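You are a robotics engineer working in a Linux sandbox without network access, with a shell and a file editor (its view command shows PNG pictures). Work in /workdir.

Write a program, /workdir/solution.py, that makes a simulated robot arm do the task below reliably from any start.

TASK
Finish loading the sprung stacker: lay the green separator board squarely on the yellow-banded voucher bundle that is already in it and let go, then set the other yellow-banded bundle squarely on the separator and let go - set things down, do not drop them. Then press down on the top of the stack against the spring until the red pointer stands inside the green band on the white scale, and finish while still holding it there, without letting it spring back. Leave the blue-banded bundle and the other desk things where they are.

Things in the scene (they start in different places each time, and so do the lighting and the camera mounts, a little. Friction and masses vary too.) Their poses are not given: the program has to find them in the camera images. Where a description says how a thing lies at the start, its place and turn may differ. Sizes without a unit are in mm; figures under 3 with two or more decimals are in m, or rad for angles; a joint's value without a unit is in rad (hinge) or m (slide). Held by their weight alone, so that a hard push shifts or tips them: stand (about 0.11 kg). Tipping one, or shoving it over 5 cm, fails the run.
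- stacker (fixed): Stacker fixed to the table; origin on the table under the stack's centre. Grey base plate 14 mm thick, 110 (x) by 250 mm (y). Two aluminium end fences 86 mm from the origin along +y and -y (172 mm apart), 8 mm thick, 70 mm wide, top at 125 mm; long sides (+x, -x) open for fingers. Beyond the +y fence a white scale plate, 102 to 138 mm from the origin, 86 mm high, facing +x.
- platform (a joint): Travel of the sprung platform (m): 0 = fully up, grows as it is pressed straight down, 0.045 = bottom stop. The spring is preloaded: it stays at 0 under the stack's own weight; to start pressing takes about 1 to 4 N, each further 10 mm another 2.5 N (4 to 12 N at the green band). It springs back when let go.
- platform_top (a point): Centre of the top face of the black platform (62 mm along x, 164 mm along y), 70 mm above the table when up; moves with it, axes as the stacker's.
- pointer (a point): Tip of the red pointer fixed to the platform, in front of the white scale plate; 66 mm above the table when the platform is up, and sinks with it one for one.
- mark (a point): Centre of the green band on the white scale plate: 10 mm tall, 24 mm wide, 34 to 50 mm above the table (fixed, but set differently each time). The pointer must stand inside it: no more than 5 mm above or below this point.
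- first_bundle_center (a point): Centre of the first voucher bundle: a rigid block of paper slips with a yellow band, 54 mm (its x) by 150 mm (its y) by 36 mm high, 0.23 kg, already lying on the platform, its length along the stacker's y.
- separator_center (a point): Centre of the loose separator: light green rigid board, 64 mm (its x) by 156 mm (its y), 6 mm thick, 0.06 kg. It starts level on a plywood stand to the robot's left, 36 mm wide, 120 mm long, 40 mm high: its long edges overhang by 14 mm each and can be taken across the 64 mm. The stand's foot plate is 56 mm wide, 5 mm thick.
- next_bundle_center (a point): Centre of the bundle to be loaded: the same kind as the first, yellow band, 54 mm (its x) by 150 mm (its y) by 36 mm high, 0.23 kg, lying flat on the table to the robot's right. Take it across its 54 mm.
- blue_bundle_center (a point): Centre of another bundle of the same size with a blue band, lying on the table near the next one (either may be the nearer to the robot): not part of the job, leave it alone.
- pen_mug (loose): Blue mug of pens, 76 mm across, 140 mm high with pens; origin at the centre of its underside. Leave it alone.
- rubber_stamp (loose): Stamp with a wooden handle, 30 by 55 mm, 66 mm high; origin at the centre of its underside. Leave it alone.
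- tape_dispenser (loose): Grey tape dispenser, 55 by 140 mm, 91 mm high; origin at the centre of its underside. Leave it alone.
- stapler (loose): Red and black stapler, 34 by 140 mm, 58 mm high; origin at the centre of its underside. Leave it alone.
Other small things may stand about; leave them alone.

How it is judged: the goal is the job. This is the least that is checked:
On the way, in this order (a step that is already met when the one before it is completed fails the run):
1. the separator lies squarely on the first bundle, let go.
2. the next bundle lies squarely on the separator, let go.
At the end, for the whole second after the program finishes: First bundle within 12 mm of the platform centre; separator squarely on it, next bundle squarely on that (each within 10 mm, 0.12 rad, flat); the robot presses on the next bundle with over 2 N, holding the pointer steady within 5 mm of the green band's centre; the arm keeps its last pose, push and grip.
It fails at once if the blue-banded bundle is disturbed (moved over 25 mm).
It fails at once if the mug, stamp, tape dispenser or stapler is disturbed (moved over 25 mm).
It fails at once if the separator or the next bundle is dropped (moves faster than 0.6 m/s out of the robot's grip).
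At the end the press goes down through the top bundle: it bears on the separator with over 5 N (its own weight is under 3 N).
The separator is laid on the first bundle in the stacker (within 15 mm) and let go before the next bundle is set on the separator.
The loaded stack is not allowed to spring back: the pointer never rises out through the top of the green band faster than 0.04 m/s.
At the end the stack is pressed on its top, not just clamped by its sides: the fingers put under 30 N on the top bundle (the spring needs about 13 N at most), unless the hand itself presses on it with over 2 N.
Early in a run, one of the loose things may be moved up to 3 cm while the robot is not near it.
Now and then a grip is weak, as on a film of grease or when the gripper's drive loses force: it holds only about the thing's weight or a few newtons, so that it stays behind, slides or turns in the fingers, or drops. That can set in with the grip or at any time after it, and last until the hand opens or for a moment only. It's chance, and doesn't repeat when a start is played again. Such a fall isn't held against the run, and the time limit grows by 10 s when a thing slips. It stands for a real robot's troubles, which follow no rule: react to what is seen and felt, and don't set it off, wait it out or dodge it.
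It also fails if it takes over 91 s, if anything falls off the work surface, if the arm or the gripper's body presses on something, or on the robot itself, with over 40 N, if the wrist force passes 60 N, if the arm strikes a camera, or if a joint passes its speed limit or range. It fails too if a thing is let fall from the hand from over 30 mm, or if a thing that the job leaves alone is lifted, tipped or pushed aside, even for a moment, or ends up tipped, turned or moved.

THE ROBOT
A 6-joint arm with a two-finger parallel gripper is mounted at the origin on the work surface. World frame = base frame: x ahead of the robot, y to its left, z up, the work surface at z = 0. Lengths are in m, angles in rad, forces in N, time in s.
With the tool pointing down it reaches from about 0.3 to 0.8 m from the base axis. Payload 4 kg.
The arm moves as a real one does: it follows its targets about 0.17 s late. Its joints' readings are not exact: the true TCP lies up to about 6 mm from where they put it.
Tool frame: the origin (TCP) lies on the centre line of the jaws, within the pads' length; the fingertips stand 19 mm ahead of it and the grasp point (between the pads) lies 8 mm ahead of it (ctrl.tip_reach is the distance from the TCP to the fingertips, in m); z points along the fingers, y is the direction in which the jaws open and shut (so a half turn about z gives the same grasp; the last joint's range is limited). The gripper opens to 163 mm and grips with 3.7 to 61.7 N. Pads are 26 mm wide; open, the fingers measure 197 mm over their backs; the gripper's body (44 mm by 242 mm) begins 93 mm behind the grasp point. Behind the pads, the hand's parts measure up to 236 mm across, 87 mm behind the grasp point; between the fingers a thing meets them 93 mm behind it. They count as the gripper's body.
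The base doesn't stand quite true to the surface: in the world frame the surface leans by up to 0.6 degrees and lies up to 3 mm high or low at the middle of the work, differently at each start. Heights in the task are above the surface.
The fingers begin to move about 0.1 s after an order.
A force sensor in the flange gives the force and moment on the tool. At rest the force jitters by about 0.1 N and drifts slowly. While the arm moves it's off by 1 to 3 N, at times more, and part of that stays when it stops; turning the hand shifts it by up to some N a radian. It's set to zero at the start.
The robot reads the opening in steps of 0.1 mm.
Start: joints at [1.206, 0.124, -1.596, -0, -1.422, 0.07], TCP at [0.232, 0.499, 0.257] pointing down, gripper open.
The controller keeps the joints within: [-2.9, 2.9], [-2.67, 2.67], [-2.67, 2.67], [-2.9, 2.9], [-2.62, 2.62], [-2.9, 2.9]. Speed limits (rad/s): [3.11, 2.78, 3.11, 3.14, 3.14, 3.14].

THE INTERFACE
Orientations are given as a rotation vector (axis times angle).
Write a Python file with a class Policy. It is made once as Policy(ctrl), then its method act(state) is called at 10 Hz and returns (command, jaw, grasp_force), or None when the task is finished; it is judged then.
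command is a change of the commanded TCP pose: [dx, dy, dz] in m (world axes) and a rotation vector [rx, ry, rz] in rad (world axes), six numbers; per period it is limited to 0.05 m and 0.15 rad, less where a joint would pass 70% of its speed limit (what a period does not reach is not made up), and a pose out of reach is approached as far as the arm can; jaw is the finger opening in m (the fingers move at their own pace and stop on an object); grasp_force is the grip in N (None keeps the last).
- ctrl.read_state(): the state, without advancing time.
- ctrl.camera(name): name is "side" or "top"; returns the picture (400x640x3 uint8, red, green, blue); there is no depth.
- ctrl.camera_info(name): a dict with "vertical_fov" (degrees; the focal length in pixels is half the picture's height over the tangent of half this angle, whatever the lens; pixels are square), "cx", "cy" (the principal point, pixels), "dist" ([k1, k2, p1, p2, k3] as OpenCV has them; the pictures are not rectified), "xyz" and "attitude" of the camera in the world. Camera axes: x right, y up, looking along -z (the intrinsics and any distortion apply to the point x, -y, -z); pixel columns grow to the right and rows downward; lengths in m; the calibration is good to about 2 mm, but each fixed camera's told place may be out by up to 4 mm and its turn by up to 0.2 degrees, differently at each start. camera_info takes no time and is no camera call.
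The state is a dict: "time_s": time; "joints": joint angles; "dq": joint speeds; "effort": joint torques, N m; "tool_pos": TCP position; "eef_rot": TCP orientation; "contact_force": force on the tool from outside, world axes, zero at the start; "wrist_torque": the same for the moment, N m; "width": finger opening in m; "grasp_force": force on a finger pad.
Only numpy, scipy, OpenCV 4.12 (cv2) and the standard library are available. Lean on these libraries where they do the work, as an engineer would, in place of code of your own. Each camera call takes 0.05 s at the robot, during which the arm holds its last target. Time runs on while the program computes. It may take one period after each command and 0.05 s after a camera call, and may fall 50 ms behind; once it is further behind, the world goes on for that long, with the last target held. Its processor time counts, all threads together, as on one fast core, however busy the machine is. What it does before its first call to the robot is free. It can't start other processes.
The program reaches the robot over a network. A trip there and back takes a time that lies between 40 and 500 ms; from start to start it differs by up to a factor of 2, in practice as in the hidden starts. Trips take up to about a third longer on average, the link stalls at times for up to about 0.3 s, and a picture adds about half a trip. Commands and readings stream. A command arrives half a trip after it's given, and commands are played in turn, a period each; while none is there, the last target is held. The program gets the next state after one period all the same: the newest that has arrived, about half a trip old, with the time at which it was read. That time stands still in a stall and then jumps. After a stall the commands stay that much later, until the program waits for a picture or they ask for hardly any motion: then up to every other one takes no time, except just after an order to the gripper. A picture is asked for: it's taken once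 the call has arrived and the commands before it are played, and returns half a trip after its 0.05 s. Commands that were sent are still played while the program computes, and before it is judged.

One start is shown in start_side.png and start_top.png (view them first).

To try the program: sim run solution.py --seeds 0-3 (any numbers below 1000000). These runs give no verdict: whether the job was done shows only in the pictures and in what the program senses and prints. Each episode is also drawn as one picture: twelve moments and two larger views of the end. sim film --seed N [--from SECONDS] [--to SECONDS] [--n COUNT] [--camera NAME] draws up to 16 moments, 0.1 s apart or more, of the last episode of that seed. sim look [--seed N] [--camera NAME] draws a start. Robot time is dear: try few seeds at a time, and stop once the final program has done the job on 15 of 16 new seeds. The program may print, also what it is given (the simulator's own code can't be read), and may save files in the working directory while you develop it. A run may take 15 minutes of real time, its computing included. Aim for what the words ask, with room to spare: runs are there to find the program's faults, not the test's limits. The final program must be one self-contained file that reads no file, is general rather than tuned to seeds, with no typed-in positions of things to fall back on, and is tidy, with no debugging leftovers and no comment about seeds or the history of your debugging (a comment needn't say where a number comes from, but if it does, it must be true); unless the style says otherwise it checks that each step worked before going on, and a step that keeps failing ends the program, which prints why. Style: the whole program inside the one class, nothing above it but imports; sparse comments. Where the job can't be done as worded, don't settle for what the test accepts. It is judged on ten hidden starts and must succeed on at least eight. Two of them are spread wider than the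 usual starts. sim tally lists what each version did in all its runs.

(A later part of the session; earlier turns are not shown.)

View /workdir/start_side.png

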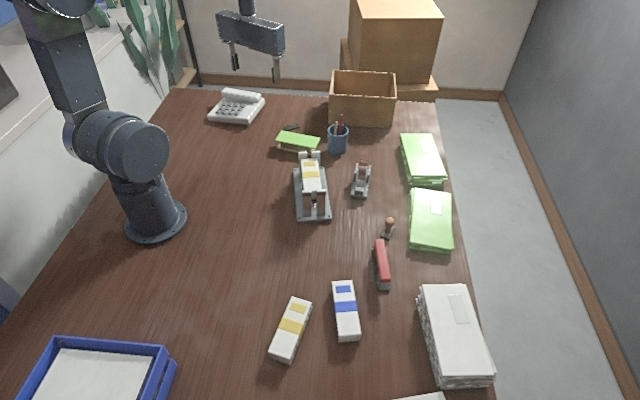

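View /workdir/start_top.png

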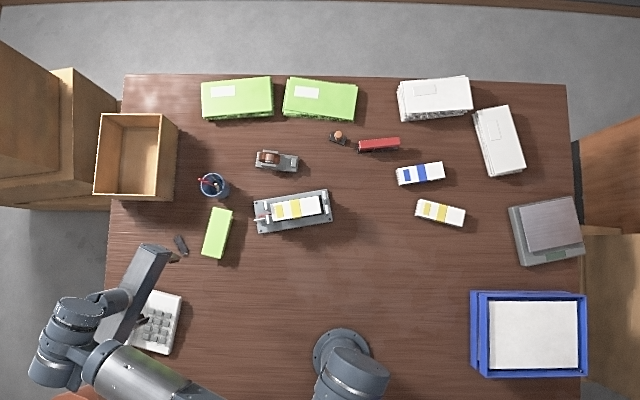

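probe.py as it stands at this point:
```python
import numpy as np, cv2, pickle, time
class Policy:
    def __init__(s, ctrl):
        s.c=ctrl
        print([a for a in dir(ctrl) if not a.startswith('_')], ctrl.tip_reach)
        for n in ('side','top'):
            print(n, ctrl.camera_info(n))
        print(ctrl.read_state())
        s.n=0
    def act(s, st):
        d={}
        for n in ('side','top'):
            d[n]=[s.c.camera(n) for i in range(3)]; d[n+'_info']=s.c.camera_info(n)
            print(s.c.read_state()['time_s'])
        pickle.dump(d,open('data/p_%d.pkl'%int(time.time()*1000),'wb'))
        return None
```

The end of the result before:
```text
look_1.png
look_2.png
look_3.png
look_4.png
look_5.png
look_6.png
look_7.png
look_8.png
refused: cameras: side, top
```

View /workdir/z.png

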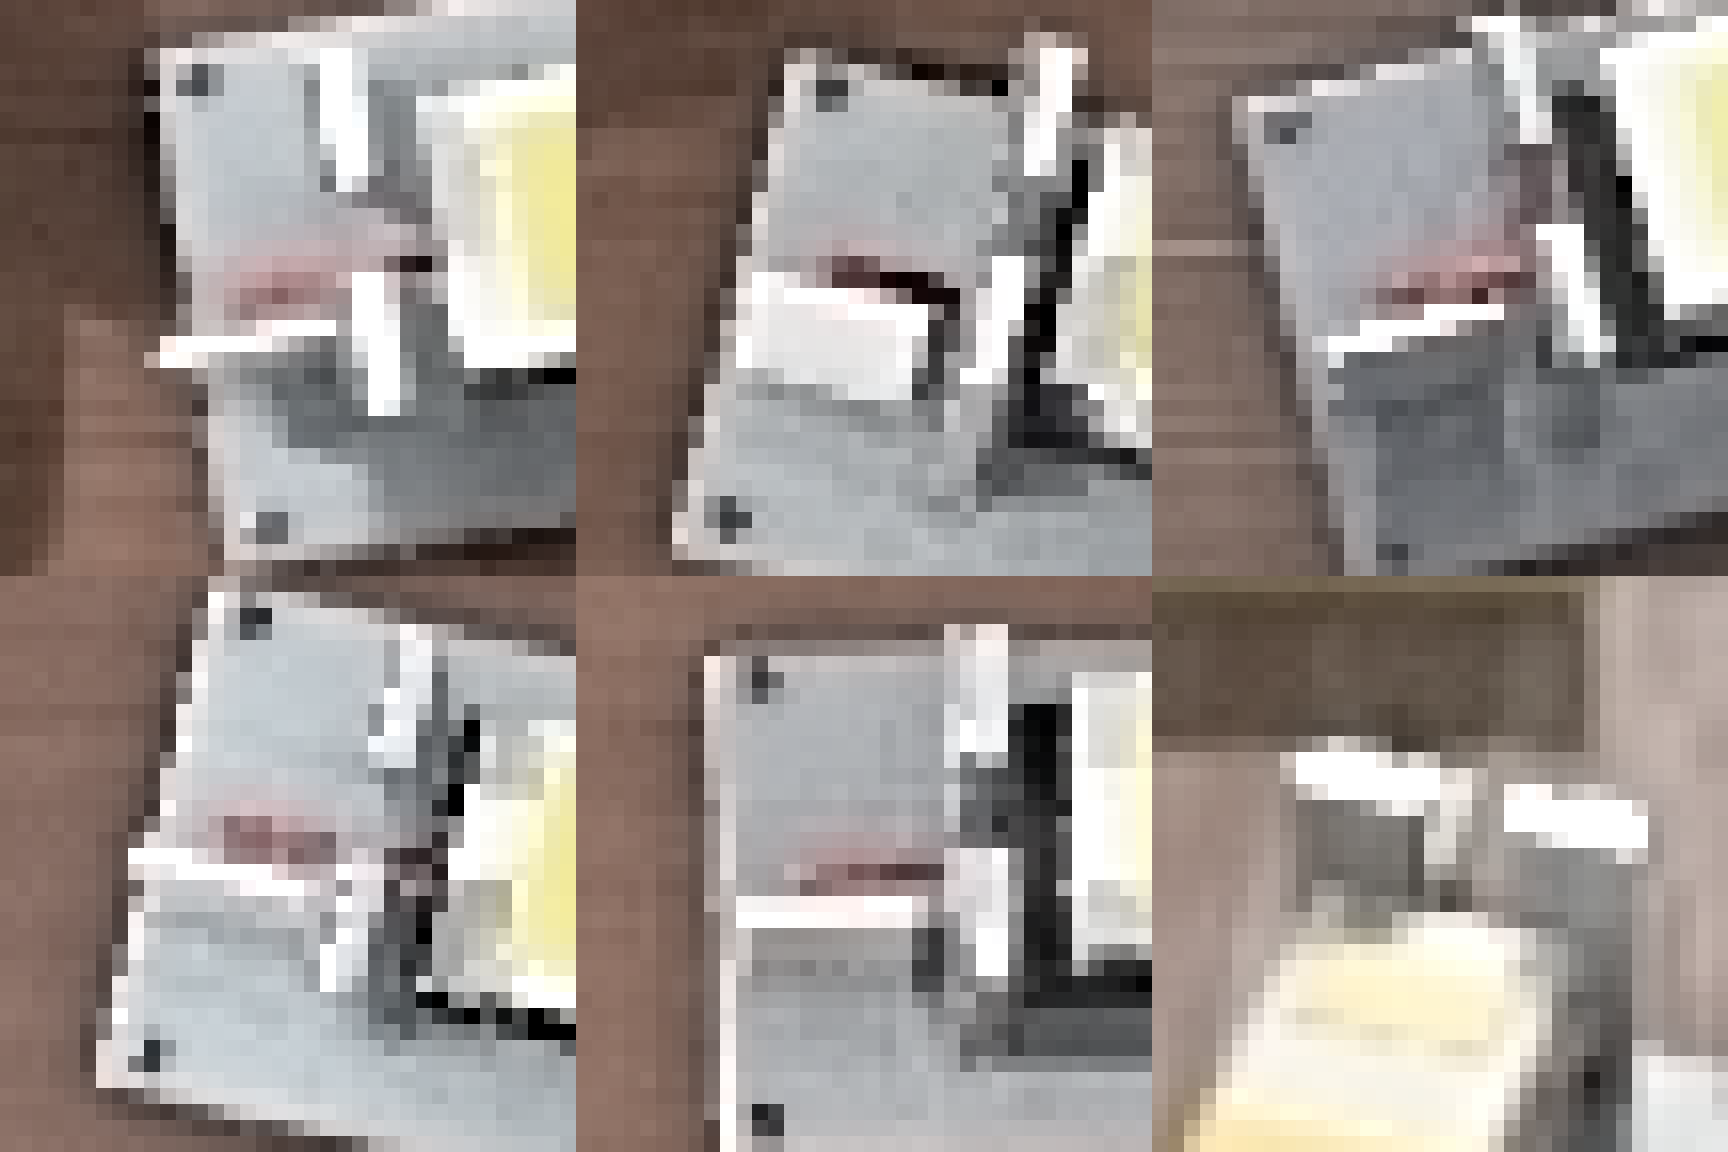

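```bash
cd /workdir; python3 -c "
import cv2,numpy as np,pickle,glob
d=pickle.load(open(glob.glob('data/p_*')[0],'rb'))
for n in ('side','top'):
    a=np.array(d[n],float); print(n,(a[0]-a[1]).std(),np.abs(a[0]-a[1]).max(), (a[0]-a[1]).mean())
def z(im,c,r=45,k=10):
    return cv2.resize(im[c[1]-r:c[1]+r,c[0]-r:c[0]+r],None,fx=k,fy=k,interpolation=cv2.INTER_CUBIC)
s=np.mean(d['side'],0).astype('uint8')[...,::-1];t=np.mean(d['top'],0).astype('uint8')[...,::-1]
cv2.imwrite('z.png',np.vstack([np.hstack([z(s,(250,50)),z(t,(140,290))]),np.hstack([z(s,(362,250)),z(cv2.imread('pics/look_4.png'),(255,50))])]))
"; time sim look --seed 4
```

View /workdir/z.png

```text
side 2.8958218702113006 51.0 -0.0009231770833333334
top 2.728547348642182 48.0 -0.002434895833333333
picture: /workdir/pics/look_10.png

real	0m3.181s
user	0m0.041s
sys	0m0.011s
```

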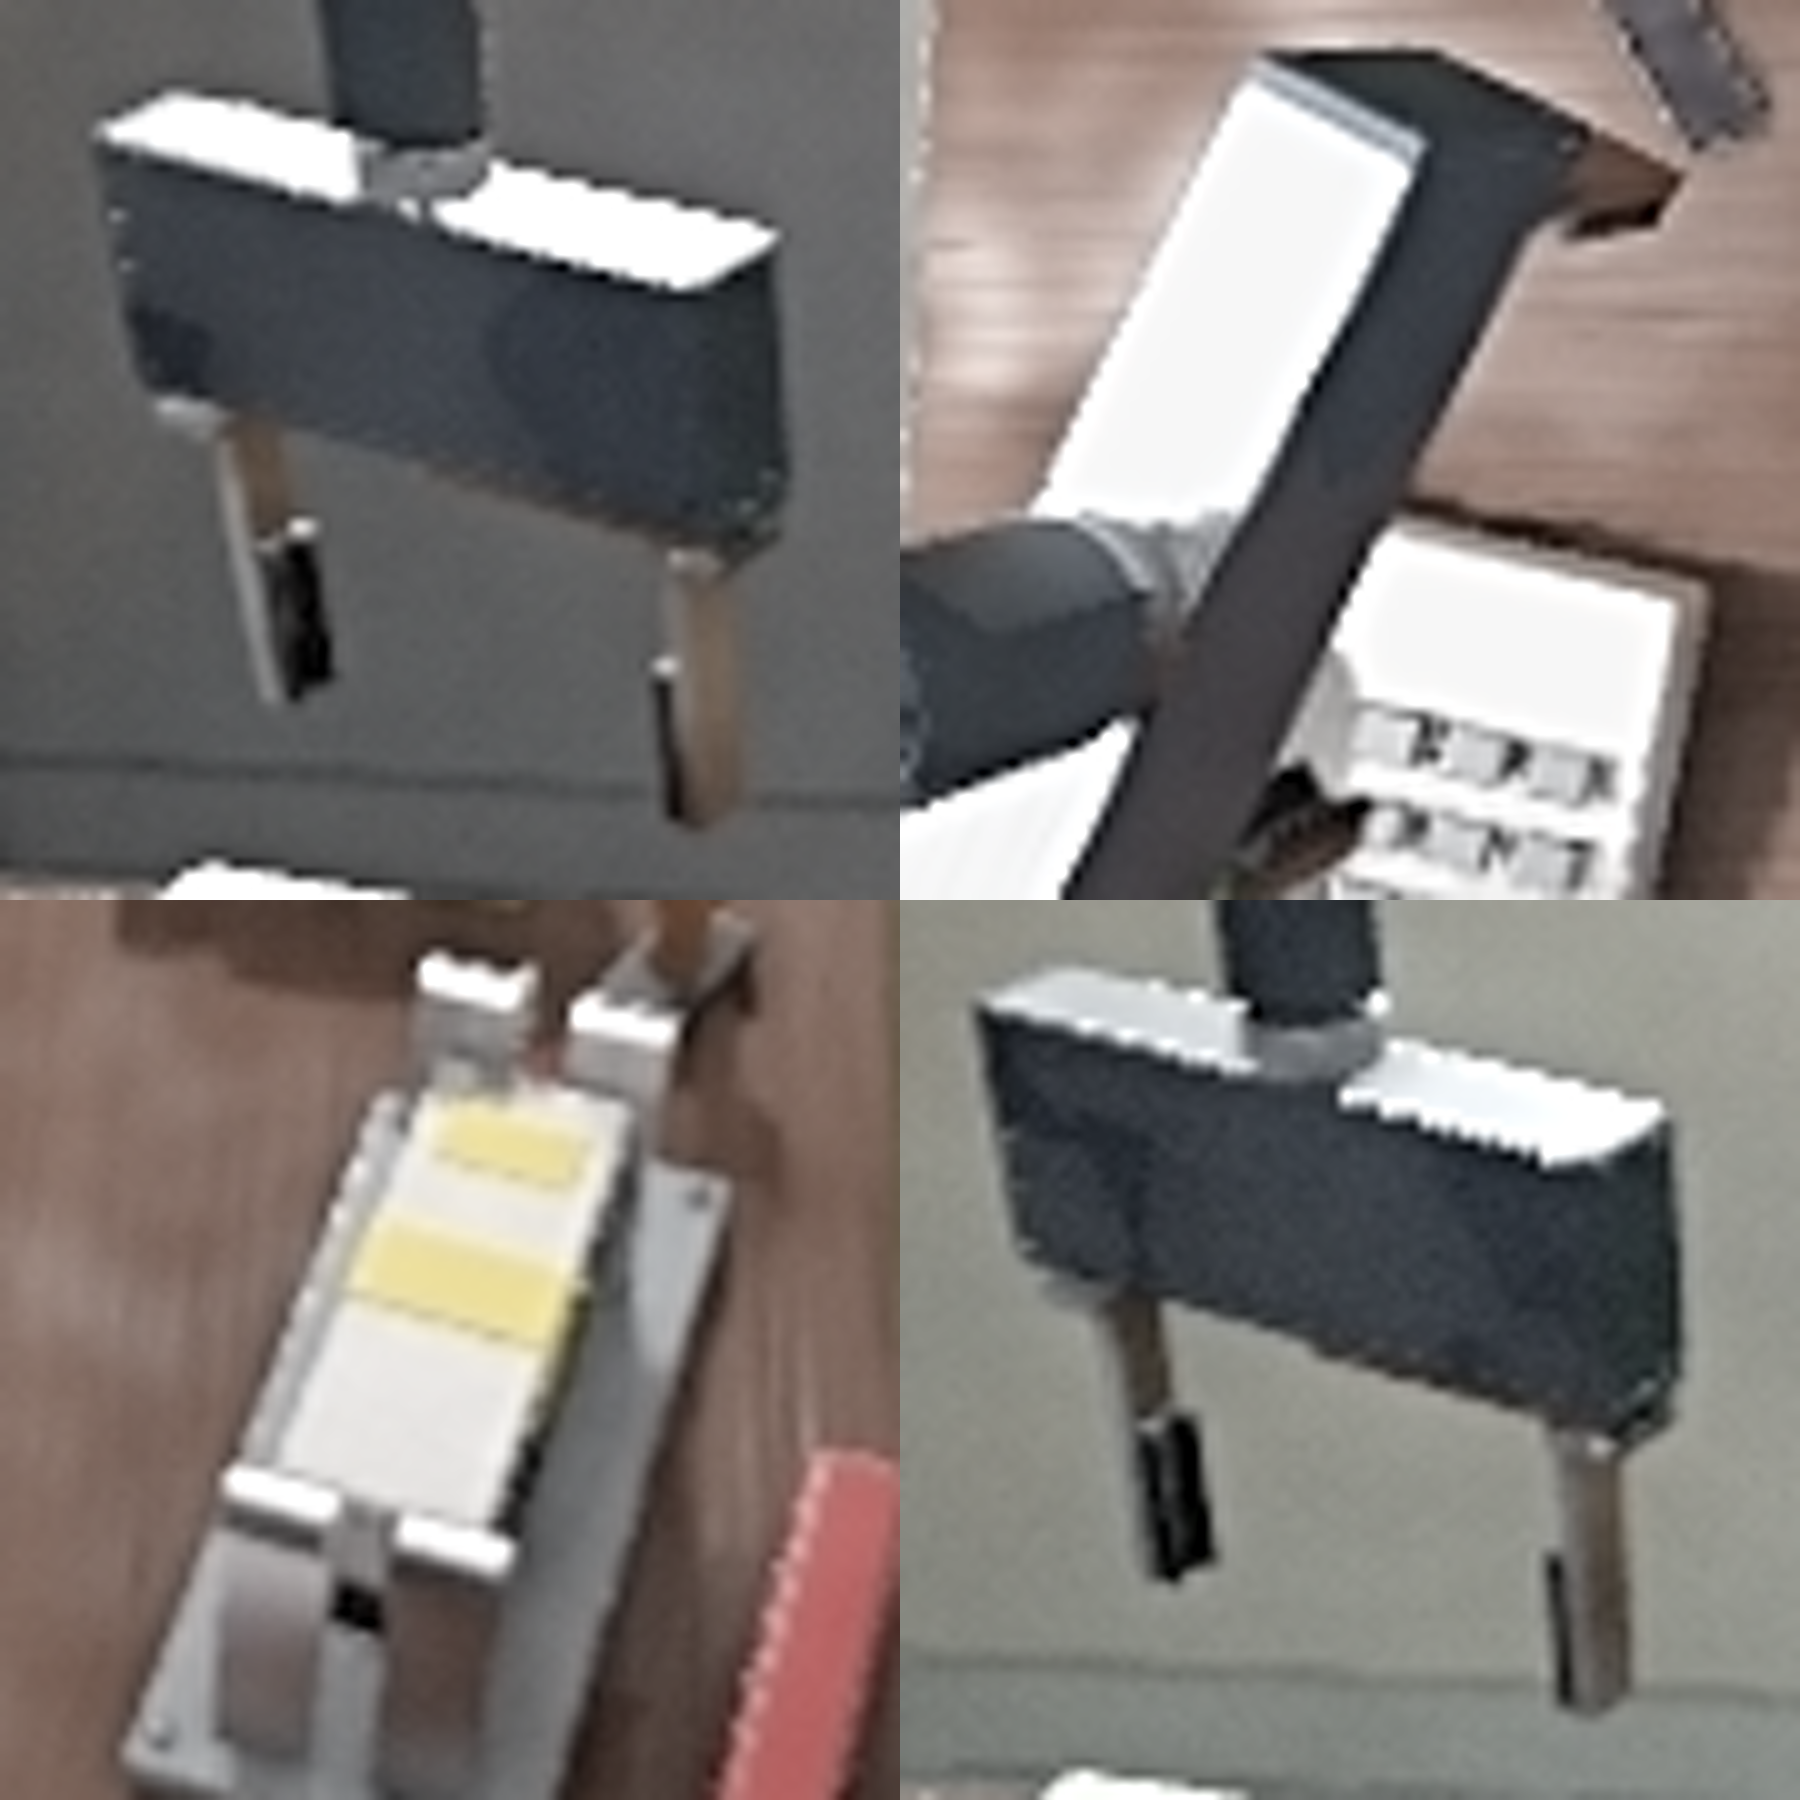

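```bash
cd /workdir; cat > probe.py <<'E'
import numpy as np, cv2, pickle, time
class Policy:
    def __init__(s, ctrl):
        s.c=ctrl
    def act(s, st):
        d={}
        for n in ('side','top'):
            d[n]=[s.c.camera(n)]; d[n+'_info']=s.c.camera_info(n)
        k='%.4f'%d['top_info']['xyz'][0]+'%.4f'%d['top_info']['xyz'][1]
        print(k, s.c.read_state()['time_s'])
        pickle.dump(d,open('data/k_%s.pkl'%k,'wb'))
        return None
E
mv data/p_*.pkl data/s0.pkl; time sim run probe.py --seeds 1-11 | tee out.txt | grep -v peaks
python3 - <<'E'
import re,os
t=open('/workdir/out.txt').read()
for m in re.finditer(r'seed (\d+):.*?printed:\s+(\S+)',t,re.S):
    os.rename('data/k_%s.pkl'%m[2],'data/s%s.pkl'%m[1])
E
ls data pics
```

```text
seed 1: ran (1.73 s)
  printed:
    0.36790.0848 0.3833
seed 2: ran (1.73 s)
  printed:
    0.36520.0934 0.375
seed 3: ran (1.77 s)
  printed:
    0.36830.0815 0.4083
seed 4: ran (1.8 s)
  printed:
    0.36560.0735 0.4333
seed 5: ran (1.73 s)
  printed:
    0.36680.0861 0.375
seed 6: ran (1.7 s)
  printed:
    0.40340.0680 0.35
seed 7: ran (1.82 s)
  printed:
    0.34930.0659 0.45
seed 8: ran (1.76 s)
  printed:
    0.39290.0952 0.4
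seed 9: ran (1.66 s)
  printed:
    0.37400.0874 0.3167
seed 10: ran (1.71 s)
  printed:
    0.40170.0715 0.3583
seed 11: ran (1.78 s)
  printed:
    0.35980.0807 0.425
11 run
data:
s0.pkl
s1.pkl
s10.pkl
s11.pkl
s2.pkl
s3.pkl
s4.pkl
s5.pkl
s6.pkl
s7.pkl
s8.pkl
s9.pkl

pics:
look_1.png
look_10.png
look_2.png
look_3.png
look_4.png
look_5.png
look_6.png
look_7.png
look_8.png

real	0m14.161s
user	0m0.051s
sys	0m0.017s
```

```bash
cd /workdir; python3 -c "
import cv2,numpy as np,pickle
D=[pickle.load(open('data/s%d.pkl'%i,'rb')) for i in range(12)]
a=[d['top'][0][60:330,130:530,::-1] for d in D]
cv2.imwrite('z.png',cv2.resize(np.vstack([np.hstack(a[i:i+3]) for i in (0,3,6,9)]),None,fx=1.5,fy=1.5))
a=[d['side'][0][100:400,180:480,::-1] for d in D]
cv2.imwrite('z2.png',cv2.resize(np.vstack([np.hstack(a[i:i+4]) for i in (0,4,8)]),None,fx=1.5,fy=1.5))
for d in D: print(d['side_info']['xyz'].round(3),d['top_info']['xyz'].round(3),d['side_info']['dist'][0],d['top_info']['dist'][0])
"
```

View /workdir/z.png

View /workdir/z2.png

```text
[ 0.589 -0.74   0.874] [0.373 0.068 1.213] 0.0029819308530917147 -0.06758801063522905
[ 0.596 -0.72   0.89 ] [0.368 0.085 1.234] 0.0029819308530917147 -0.06758801063522905
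[ 0.583 -0.724  0.906] [0.365 0.093 1.236] 0.0029819308530917147 -0.06758801063522905
[ 0.56  -0.716  0.872] [0.368 0.082 1.234] 0.0029819308530917147 -0.06758801063522905
[ 0.61  -0.745  0.909] [0.366 0.073 1.241] 0.0029819308530917147 -0.06758801063522905
[ 0.573 -0.731  0.887] [0.367 0.086 1.224] 0.0029819308530917147 -0.06758801063522905
[ 0.596 -0.738  0.888] [0.403 0.068 1.229] 0.0029819308530917147 -0.06758801063522905
[ 0.567 -0.748  0.89 ] [0.349 0.066 1.217] 0.0029819308530917147 -0.06758801063522905
[ 0.607 -0.732  0.914] [0.393 0.095 1.228] 0.0029819308530917147 -0.06758801063522905
[ 0.608 -0.716  0.901] [0.374 0.087 1.237] 0.0029819308530917147 -0.06758801063522905
[ 0.612 -0.721  0.912] [0.402 0.072 1.245] 0.0029819308530917147 -0.06758801063522905
[ 0.591 -0.734  0.917] [0.36  0.081 1.24 ] 0.0029819308530917147 -0.06758801063522905
```

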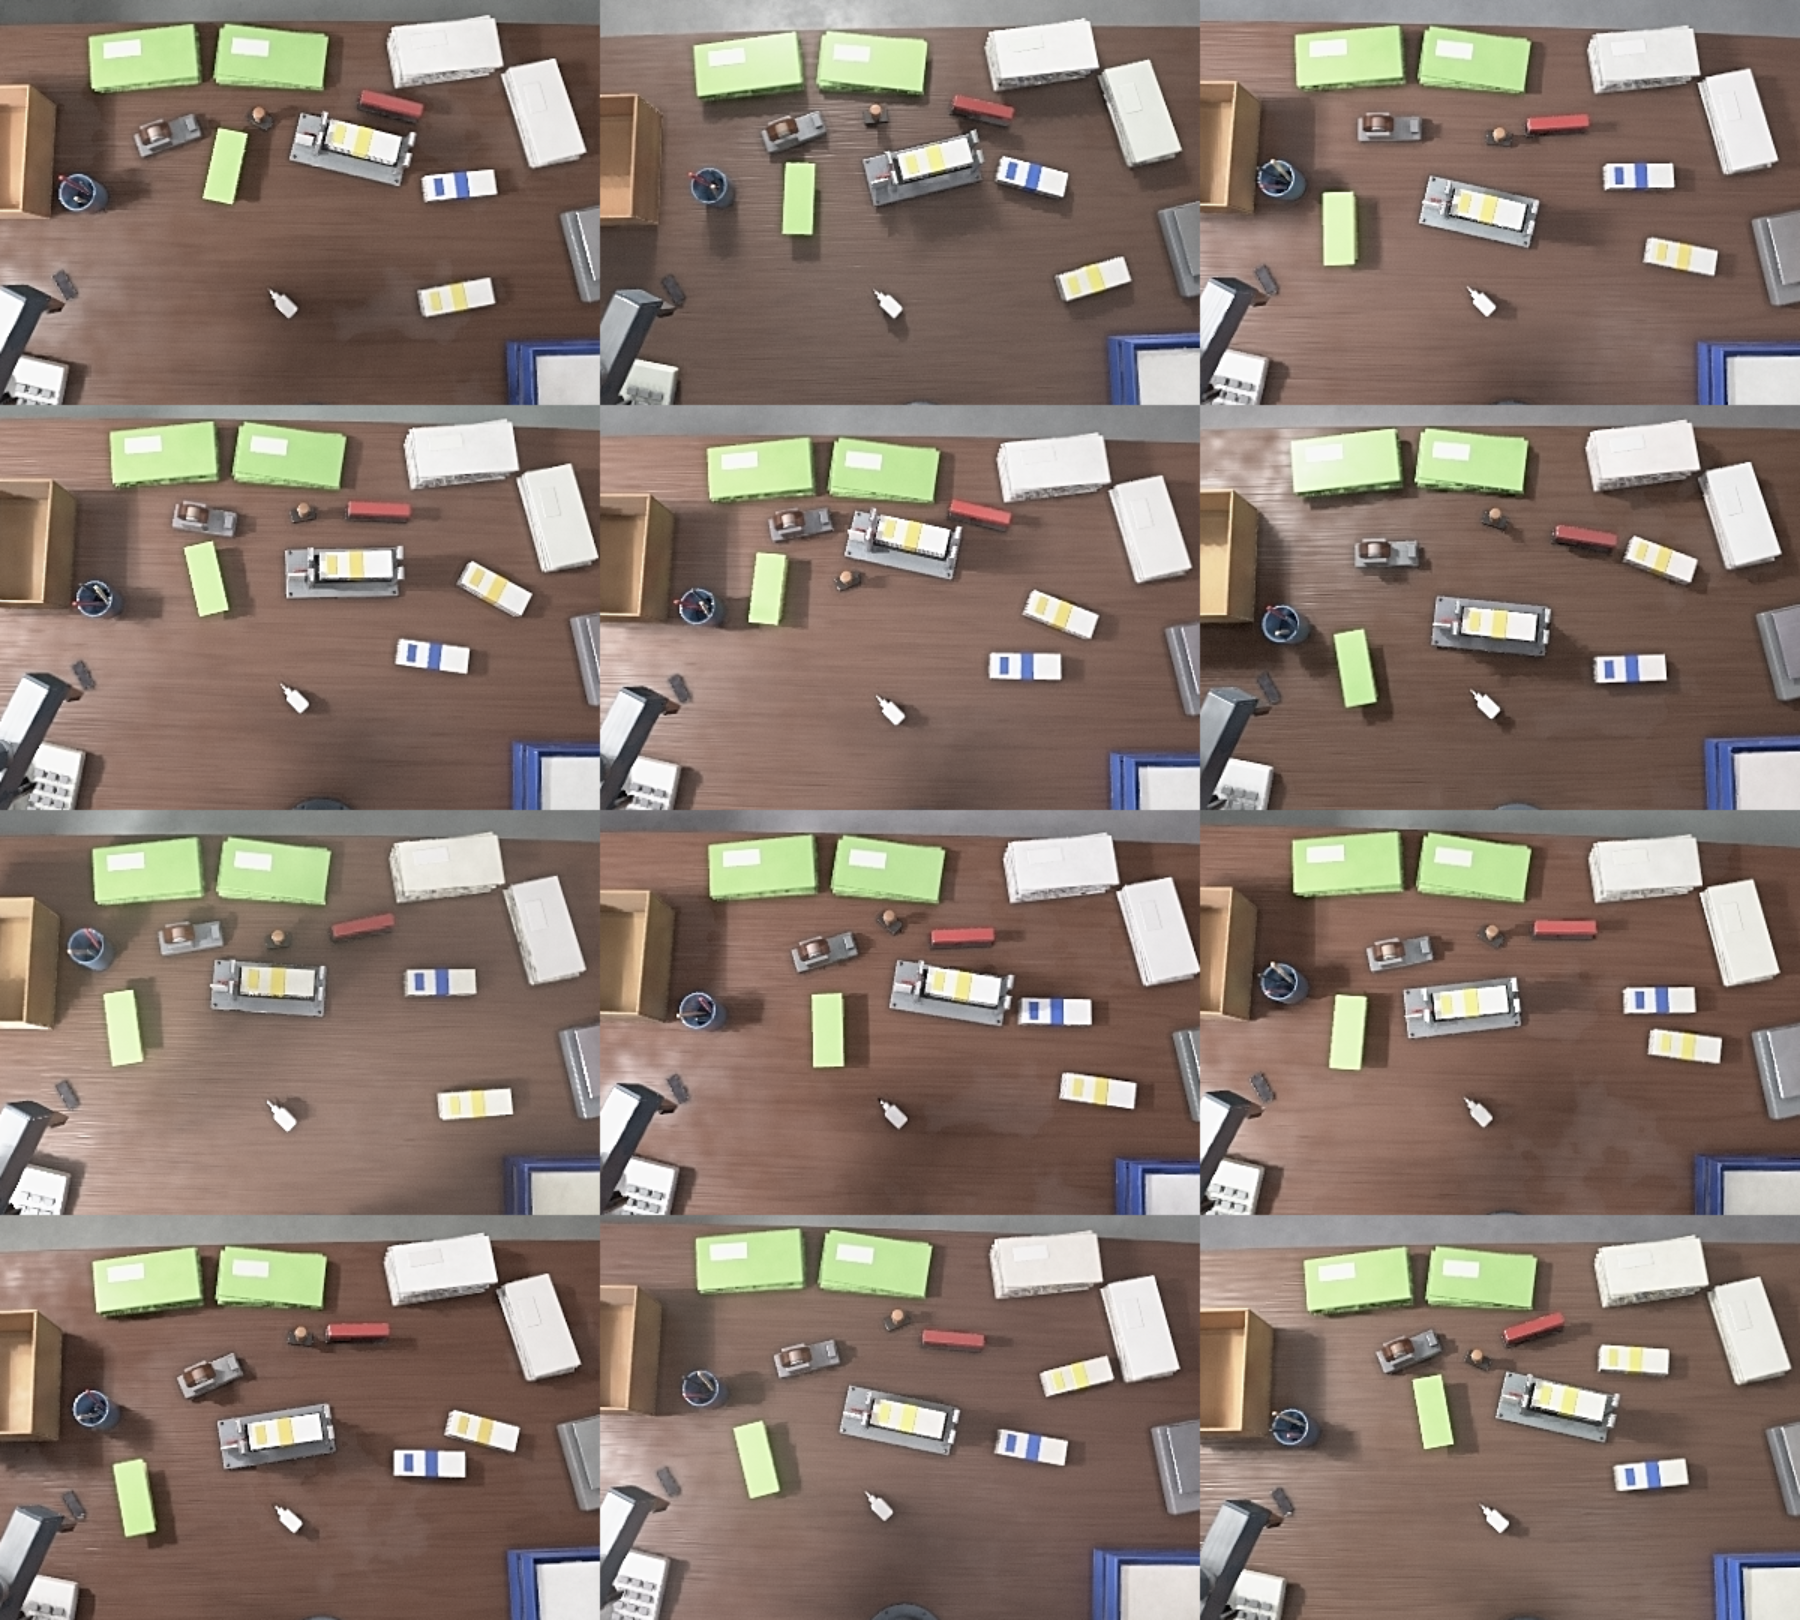

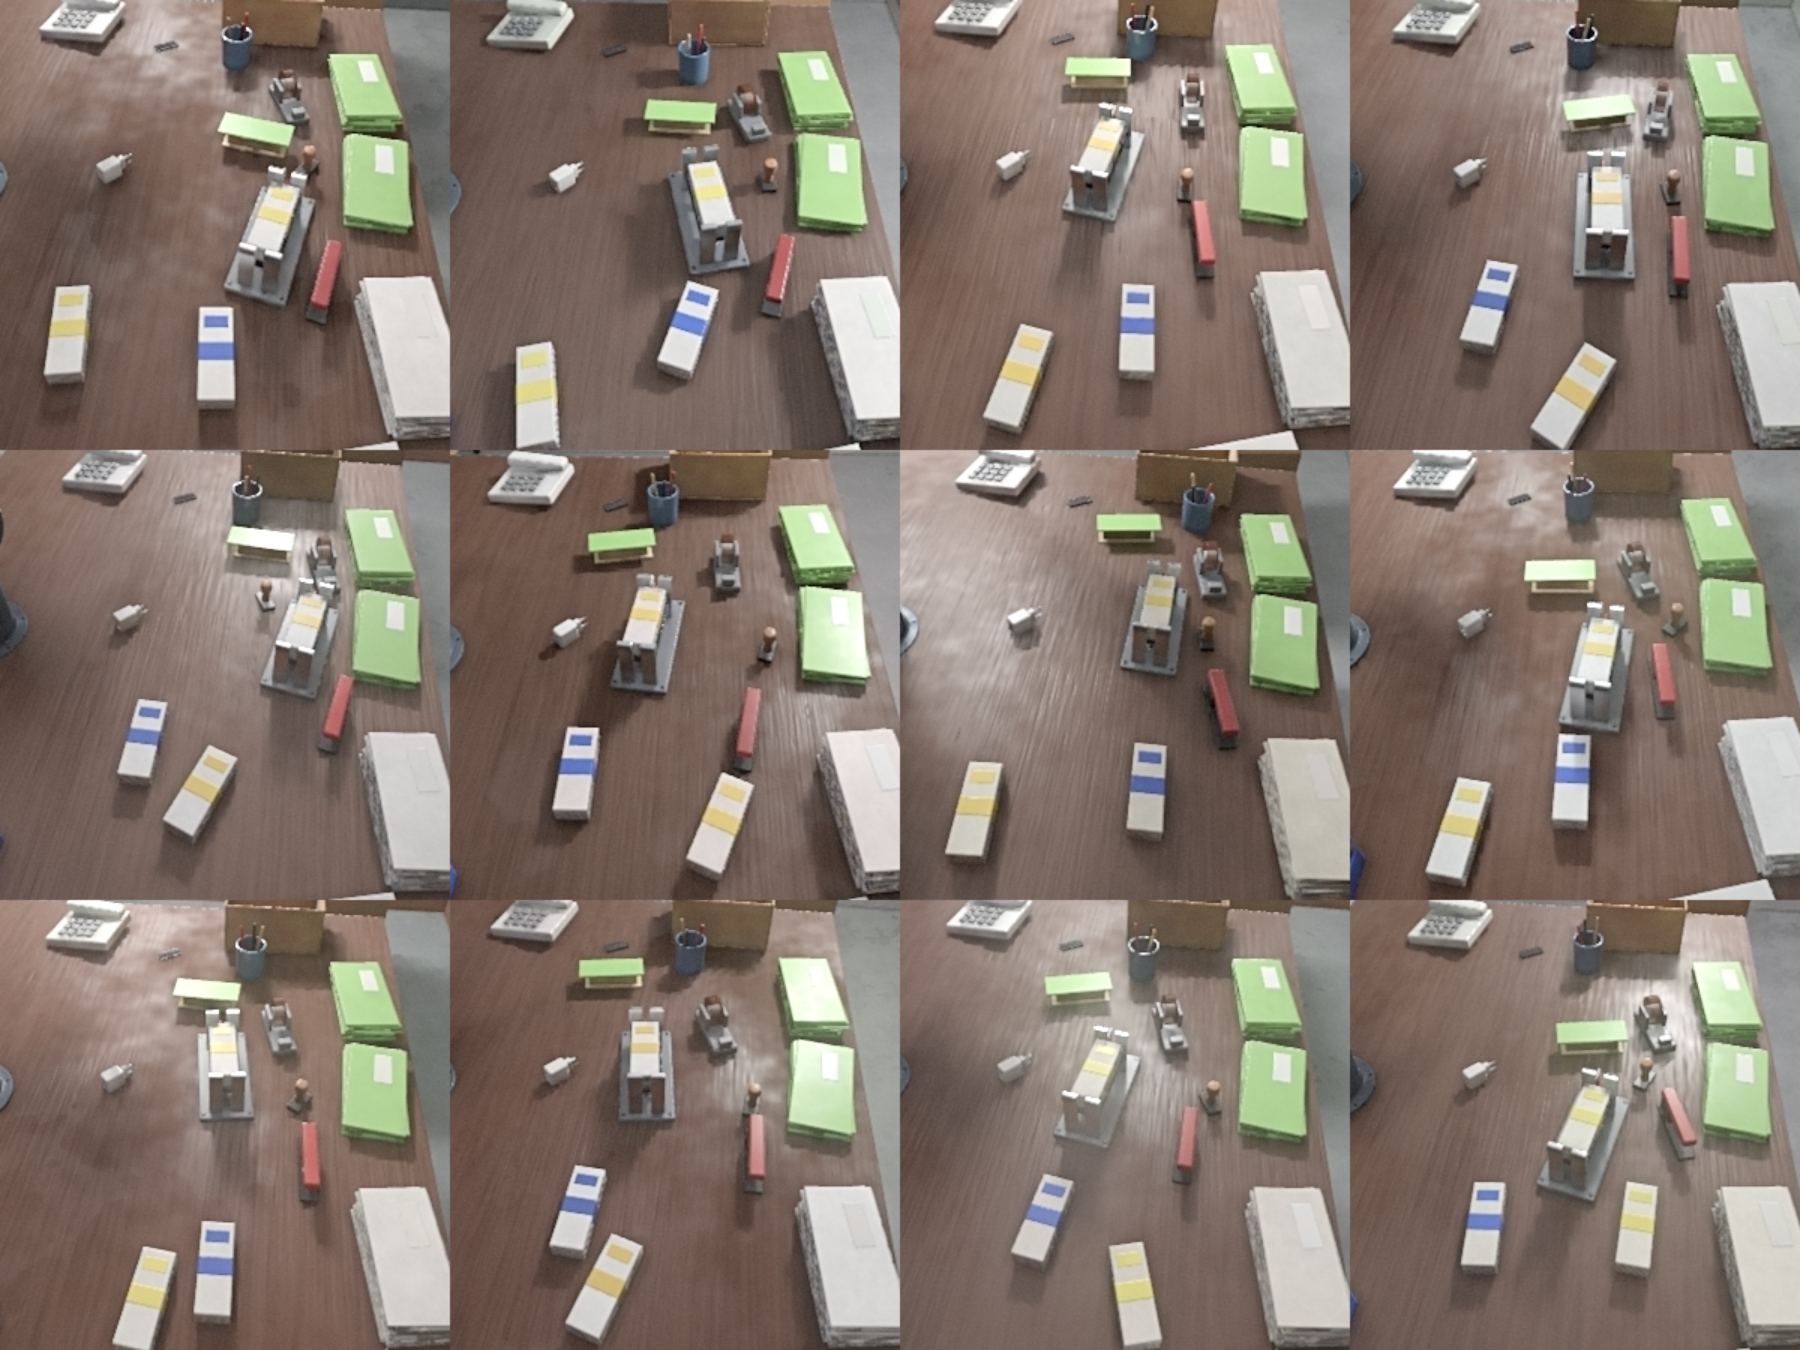

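```bash
cd /workdir; cat > vis.py <<'E'
import numpy as np, cv2, pickle
from scipy.spatial.transform import Rotation as Rot
def load(i): return pickle.load(open('data/s%d.pkl'%i,'rb'))
def proj(info,P):
    P=np.asarray(P,float); R=Rot.from_rotvec(info['attitude']).as_matrix()
    c=(P-info['xyz'])@R; x=c[...,0]/-c[...,2]; y=c[...,1]/c[...,2]
    f=200/np.tan(np.radians(info['vertical_fov'])/2); r2=x*x+y*y; k=1+info['dist'][0]*r2
    return np.stack([info['cx']+f*x*k,info['cy']+f*y*k],-1)
def samp(im,info,P,interp=cv2.INTER_LINEAR):
    uv=proj(info,P).astype(np.float32); return cv2.remap(im,uv[...,0],uv[...,1],interp)
def ortho(im,info,c,th,z,hx,hy,res,interp=cv2.INTER_CUBIC):
    a,b=np.meshgrid(np.arange(-hx,hx+res/2,res),np.arange(hy,-hy-res/2,-res))
    P=np.stack([c[0]+a*np.cos(th)-b*np.sin(th),c[1]+a*np.sin(th)+b*np.cos(th),a*0+z],-1)
    return samp(im,info,P,interp)
def yellows(d,z):
    o=ortho(d['top'][0],d['top_info'],(0.5,0),0,z,0.35,0.65,0.002).astype(float)
    y=np.minimum(o[...,0],o[...,1])-o[...,2]
    m=((y>35)&(o[...,0]>o[...,1]-8)&(o[...,1]>0.8*o[...,0])&(o[...,0]>150)).astype('uint8')
    n,l,s,c=cv2.connectedComponentsWithStats(m)
    B=[(s[i,4]*4,np.array([0.15+c[i,0]*.002,0.65-c[i,1]*.002])) for i in range(1,n) if 60<s[i,4]<700]
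    out=[]
    for a,p in B:
        for b,q in B:
            if a>1.3*b and 0.04<np.linalg.norm(p-q)<0.06: out.append((p,np.arctan2(*(q-p)[::-1])-np.pi/2,a,b,np.linalg.norm(p-q)))
    return out
E
python3 -c "
from vis import *
rows=[[],[],[],[]]
for i in range(12):
    d=load(i)
    a=[o for o in yellows(d,0.106) if o[0][1]>-0.15][0]; b=[o for o in yellows(d,0.036) if o[0][1]<-0.15][0]
    print(i,a,b)
    if i<9:
      for k,(o,z,n) in enumerate([(a,.106,'top'),(a,.106,'side'),(b,.036,'top'),(b,.036,'side')]):
        im=ortho(d[n][0],d[n+'_info'],o[0],o[1],z,0.05,0.11,0.0005)[...,::-1].copy()
        cv2.rectangle(im,(46,70),(154,370),(0,0,255),1); rows[k].append(im)
cv2.imwrite('z.png',np.vstack([np.hstack(r) for r in rows]))
"
```

View /workdir/z.png

```text
0 (array([ 0.63930645, -0.09866129]), np.float64(-0.32958775430015175), np.int32(1984), np.int32(904), np.float64(0.0501293727832258)) (array([ 0.32046868, -0.30435731]), np.float64(0.18208670745956734), np.int32(1724), np.int32(824), np.float64(0.049930331197663554))
1 (array([ 0.60327628, -0.03228851]), np.float64(0.22372768598256698), np.int32(1636), np.int32(860), np.float64(0.049818498144573904)) (array([ 0.34823579, -0.37816842]), np.float64(0.28973169107294305), np.int32(1900), np.int32(928), np.float64(0.04934581648029254))
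2 (array([0.50338863, 0.056109  ]), np.float64(-0.22830579537844176), np.int32(1688), np.int32(856), np.float64(0.050394943332263166)) (array([ 0.41374074, -0.37614352]), np.float64(-0.19038606964320315), np.int32(1728), np.int32(852), np.float64(0.049450166796866105))
3 (array([ 0.58813208, -0.05689623]), np.float64(0.05211848327394719), np.int32(1696), np.int32(848), np.float64(0.05016245324855174)) (array([ 0.55265289, -0.3743595 ]), np.float64(-0.5601189586628343), np.int32(1936), np.int32(860), np.float64(0.04949480321109411))
4 (array([0.67148225, 0.02399165]), np.float64(-0.2811602112826368), np.int32(1916), np.int32(836), np.float64(0.05008004905139786)) (array([ 0.51525877, -0.31013596]), np.float64(-0.42076727646138457), np.int32(1824), np.int32(776), np.float64(0.04994607967418682))
5 (array([0.47042424, 0.03686247]), np.float64(-0.12717382831346868), np.int32(1716), np.int32(856), np.float64(0.05022537712341688)) (array([ 0.61488571, -0.32998095]), np.float64(-0.3799642720192995), np.int32(1680), np.int32(812), np.float64(0.049384965886396945))
6 (array([0.58366595, 0.07571306]), np.float64(-0.07968657506743493), np.int32(1868), np.int32(964), np.float64(0.050380419814489034)) (array([ 0.33454875, -0.35755102]), np.float64(0.07172316755113606), np.int32(1764), np.int32(892), np.float64(0.05020925658718622))
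7 (array([ 0.56778571, -0.07309821]), np.float64(-0.18755056560679773), np.int32(1792), np.int32(856), np.float64(0.0498699354074356)) (array([ 0.36372857, -0.3769381 ]), np.float64(-0.1110355855895846), np.int32(1680), np.int32(792), np.float64(0.050034089947316215))
8 (array([0.53335731, 0.08580815]), np.float64(0.1227744444326615), np.int32(1668), np.int32(872), np.float64(0.050637229318942434)) (array([ 0.45765502, -0.39273799]), np.float64(-0.12735957487247695), np.int32(1832), np.int32(940), np.float64(0.05008835139666494))
9 (array([0.49217391, 0.06945411]), np.float64(0.11487373921178712), np.int32(1656), np.int32(820), np.float64(0.04994826022819555)) (array([ 0.48877108, -0.37168193]), np.float64(-0.30320579904051415), np.int32(1660), np.int32(804), np.float64(0.04980454812183085))
10 (array([0.49431429, 0.00947619]), np.float64(-0.1896695150577974), np.int32(1680), np.int32(900), np.float64(0.05047793967219751)) (array([ 0.60604933, -0.37538565]), np.float64(0.276002565519462), np.int32(1784), np.int32(924), np.float64(0.04980753907063477))
11 (array([ 0.54522737, -0.09171302]), np.float64(-0.24246138799318206), np.int32(1812), np.int32(976), np.float64(0.05050167600521042)) (array([ 0.64928352, -0.25343297]), np.float64(-0.08493665639687875), np.int32(1820), np.int32(920), np.float64(0.04985617429798254))
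```

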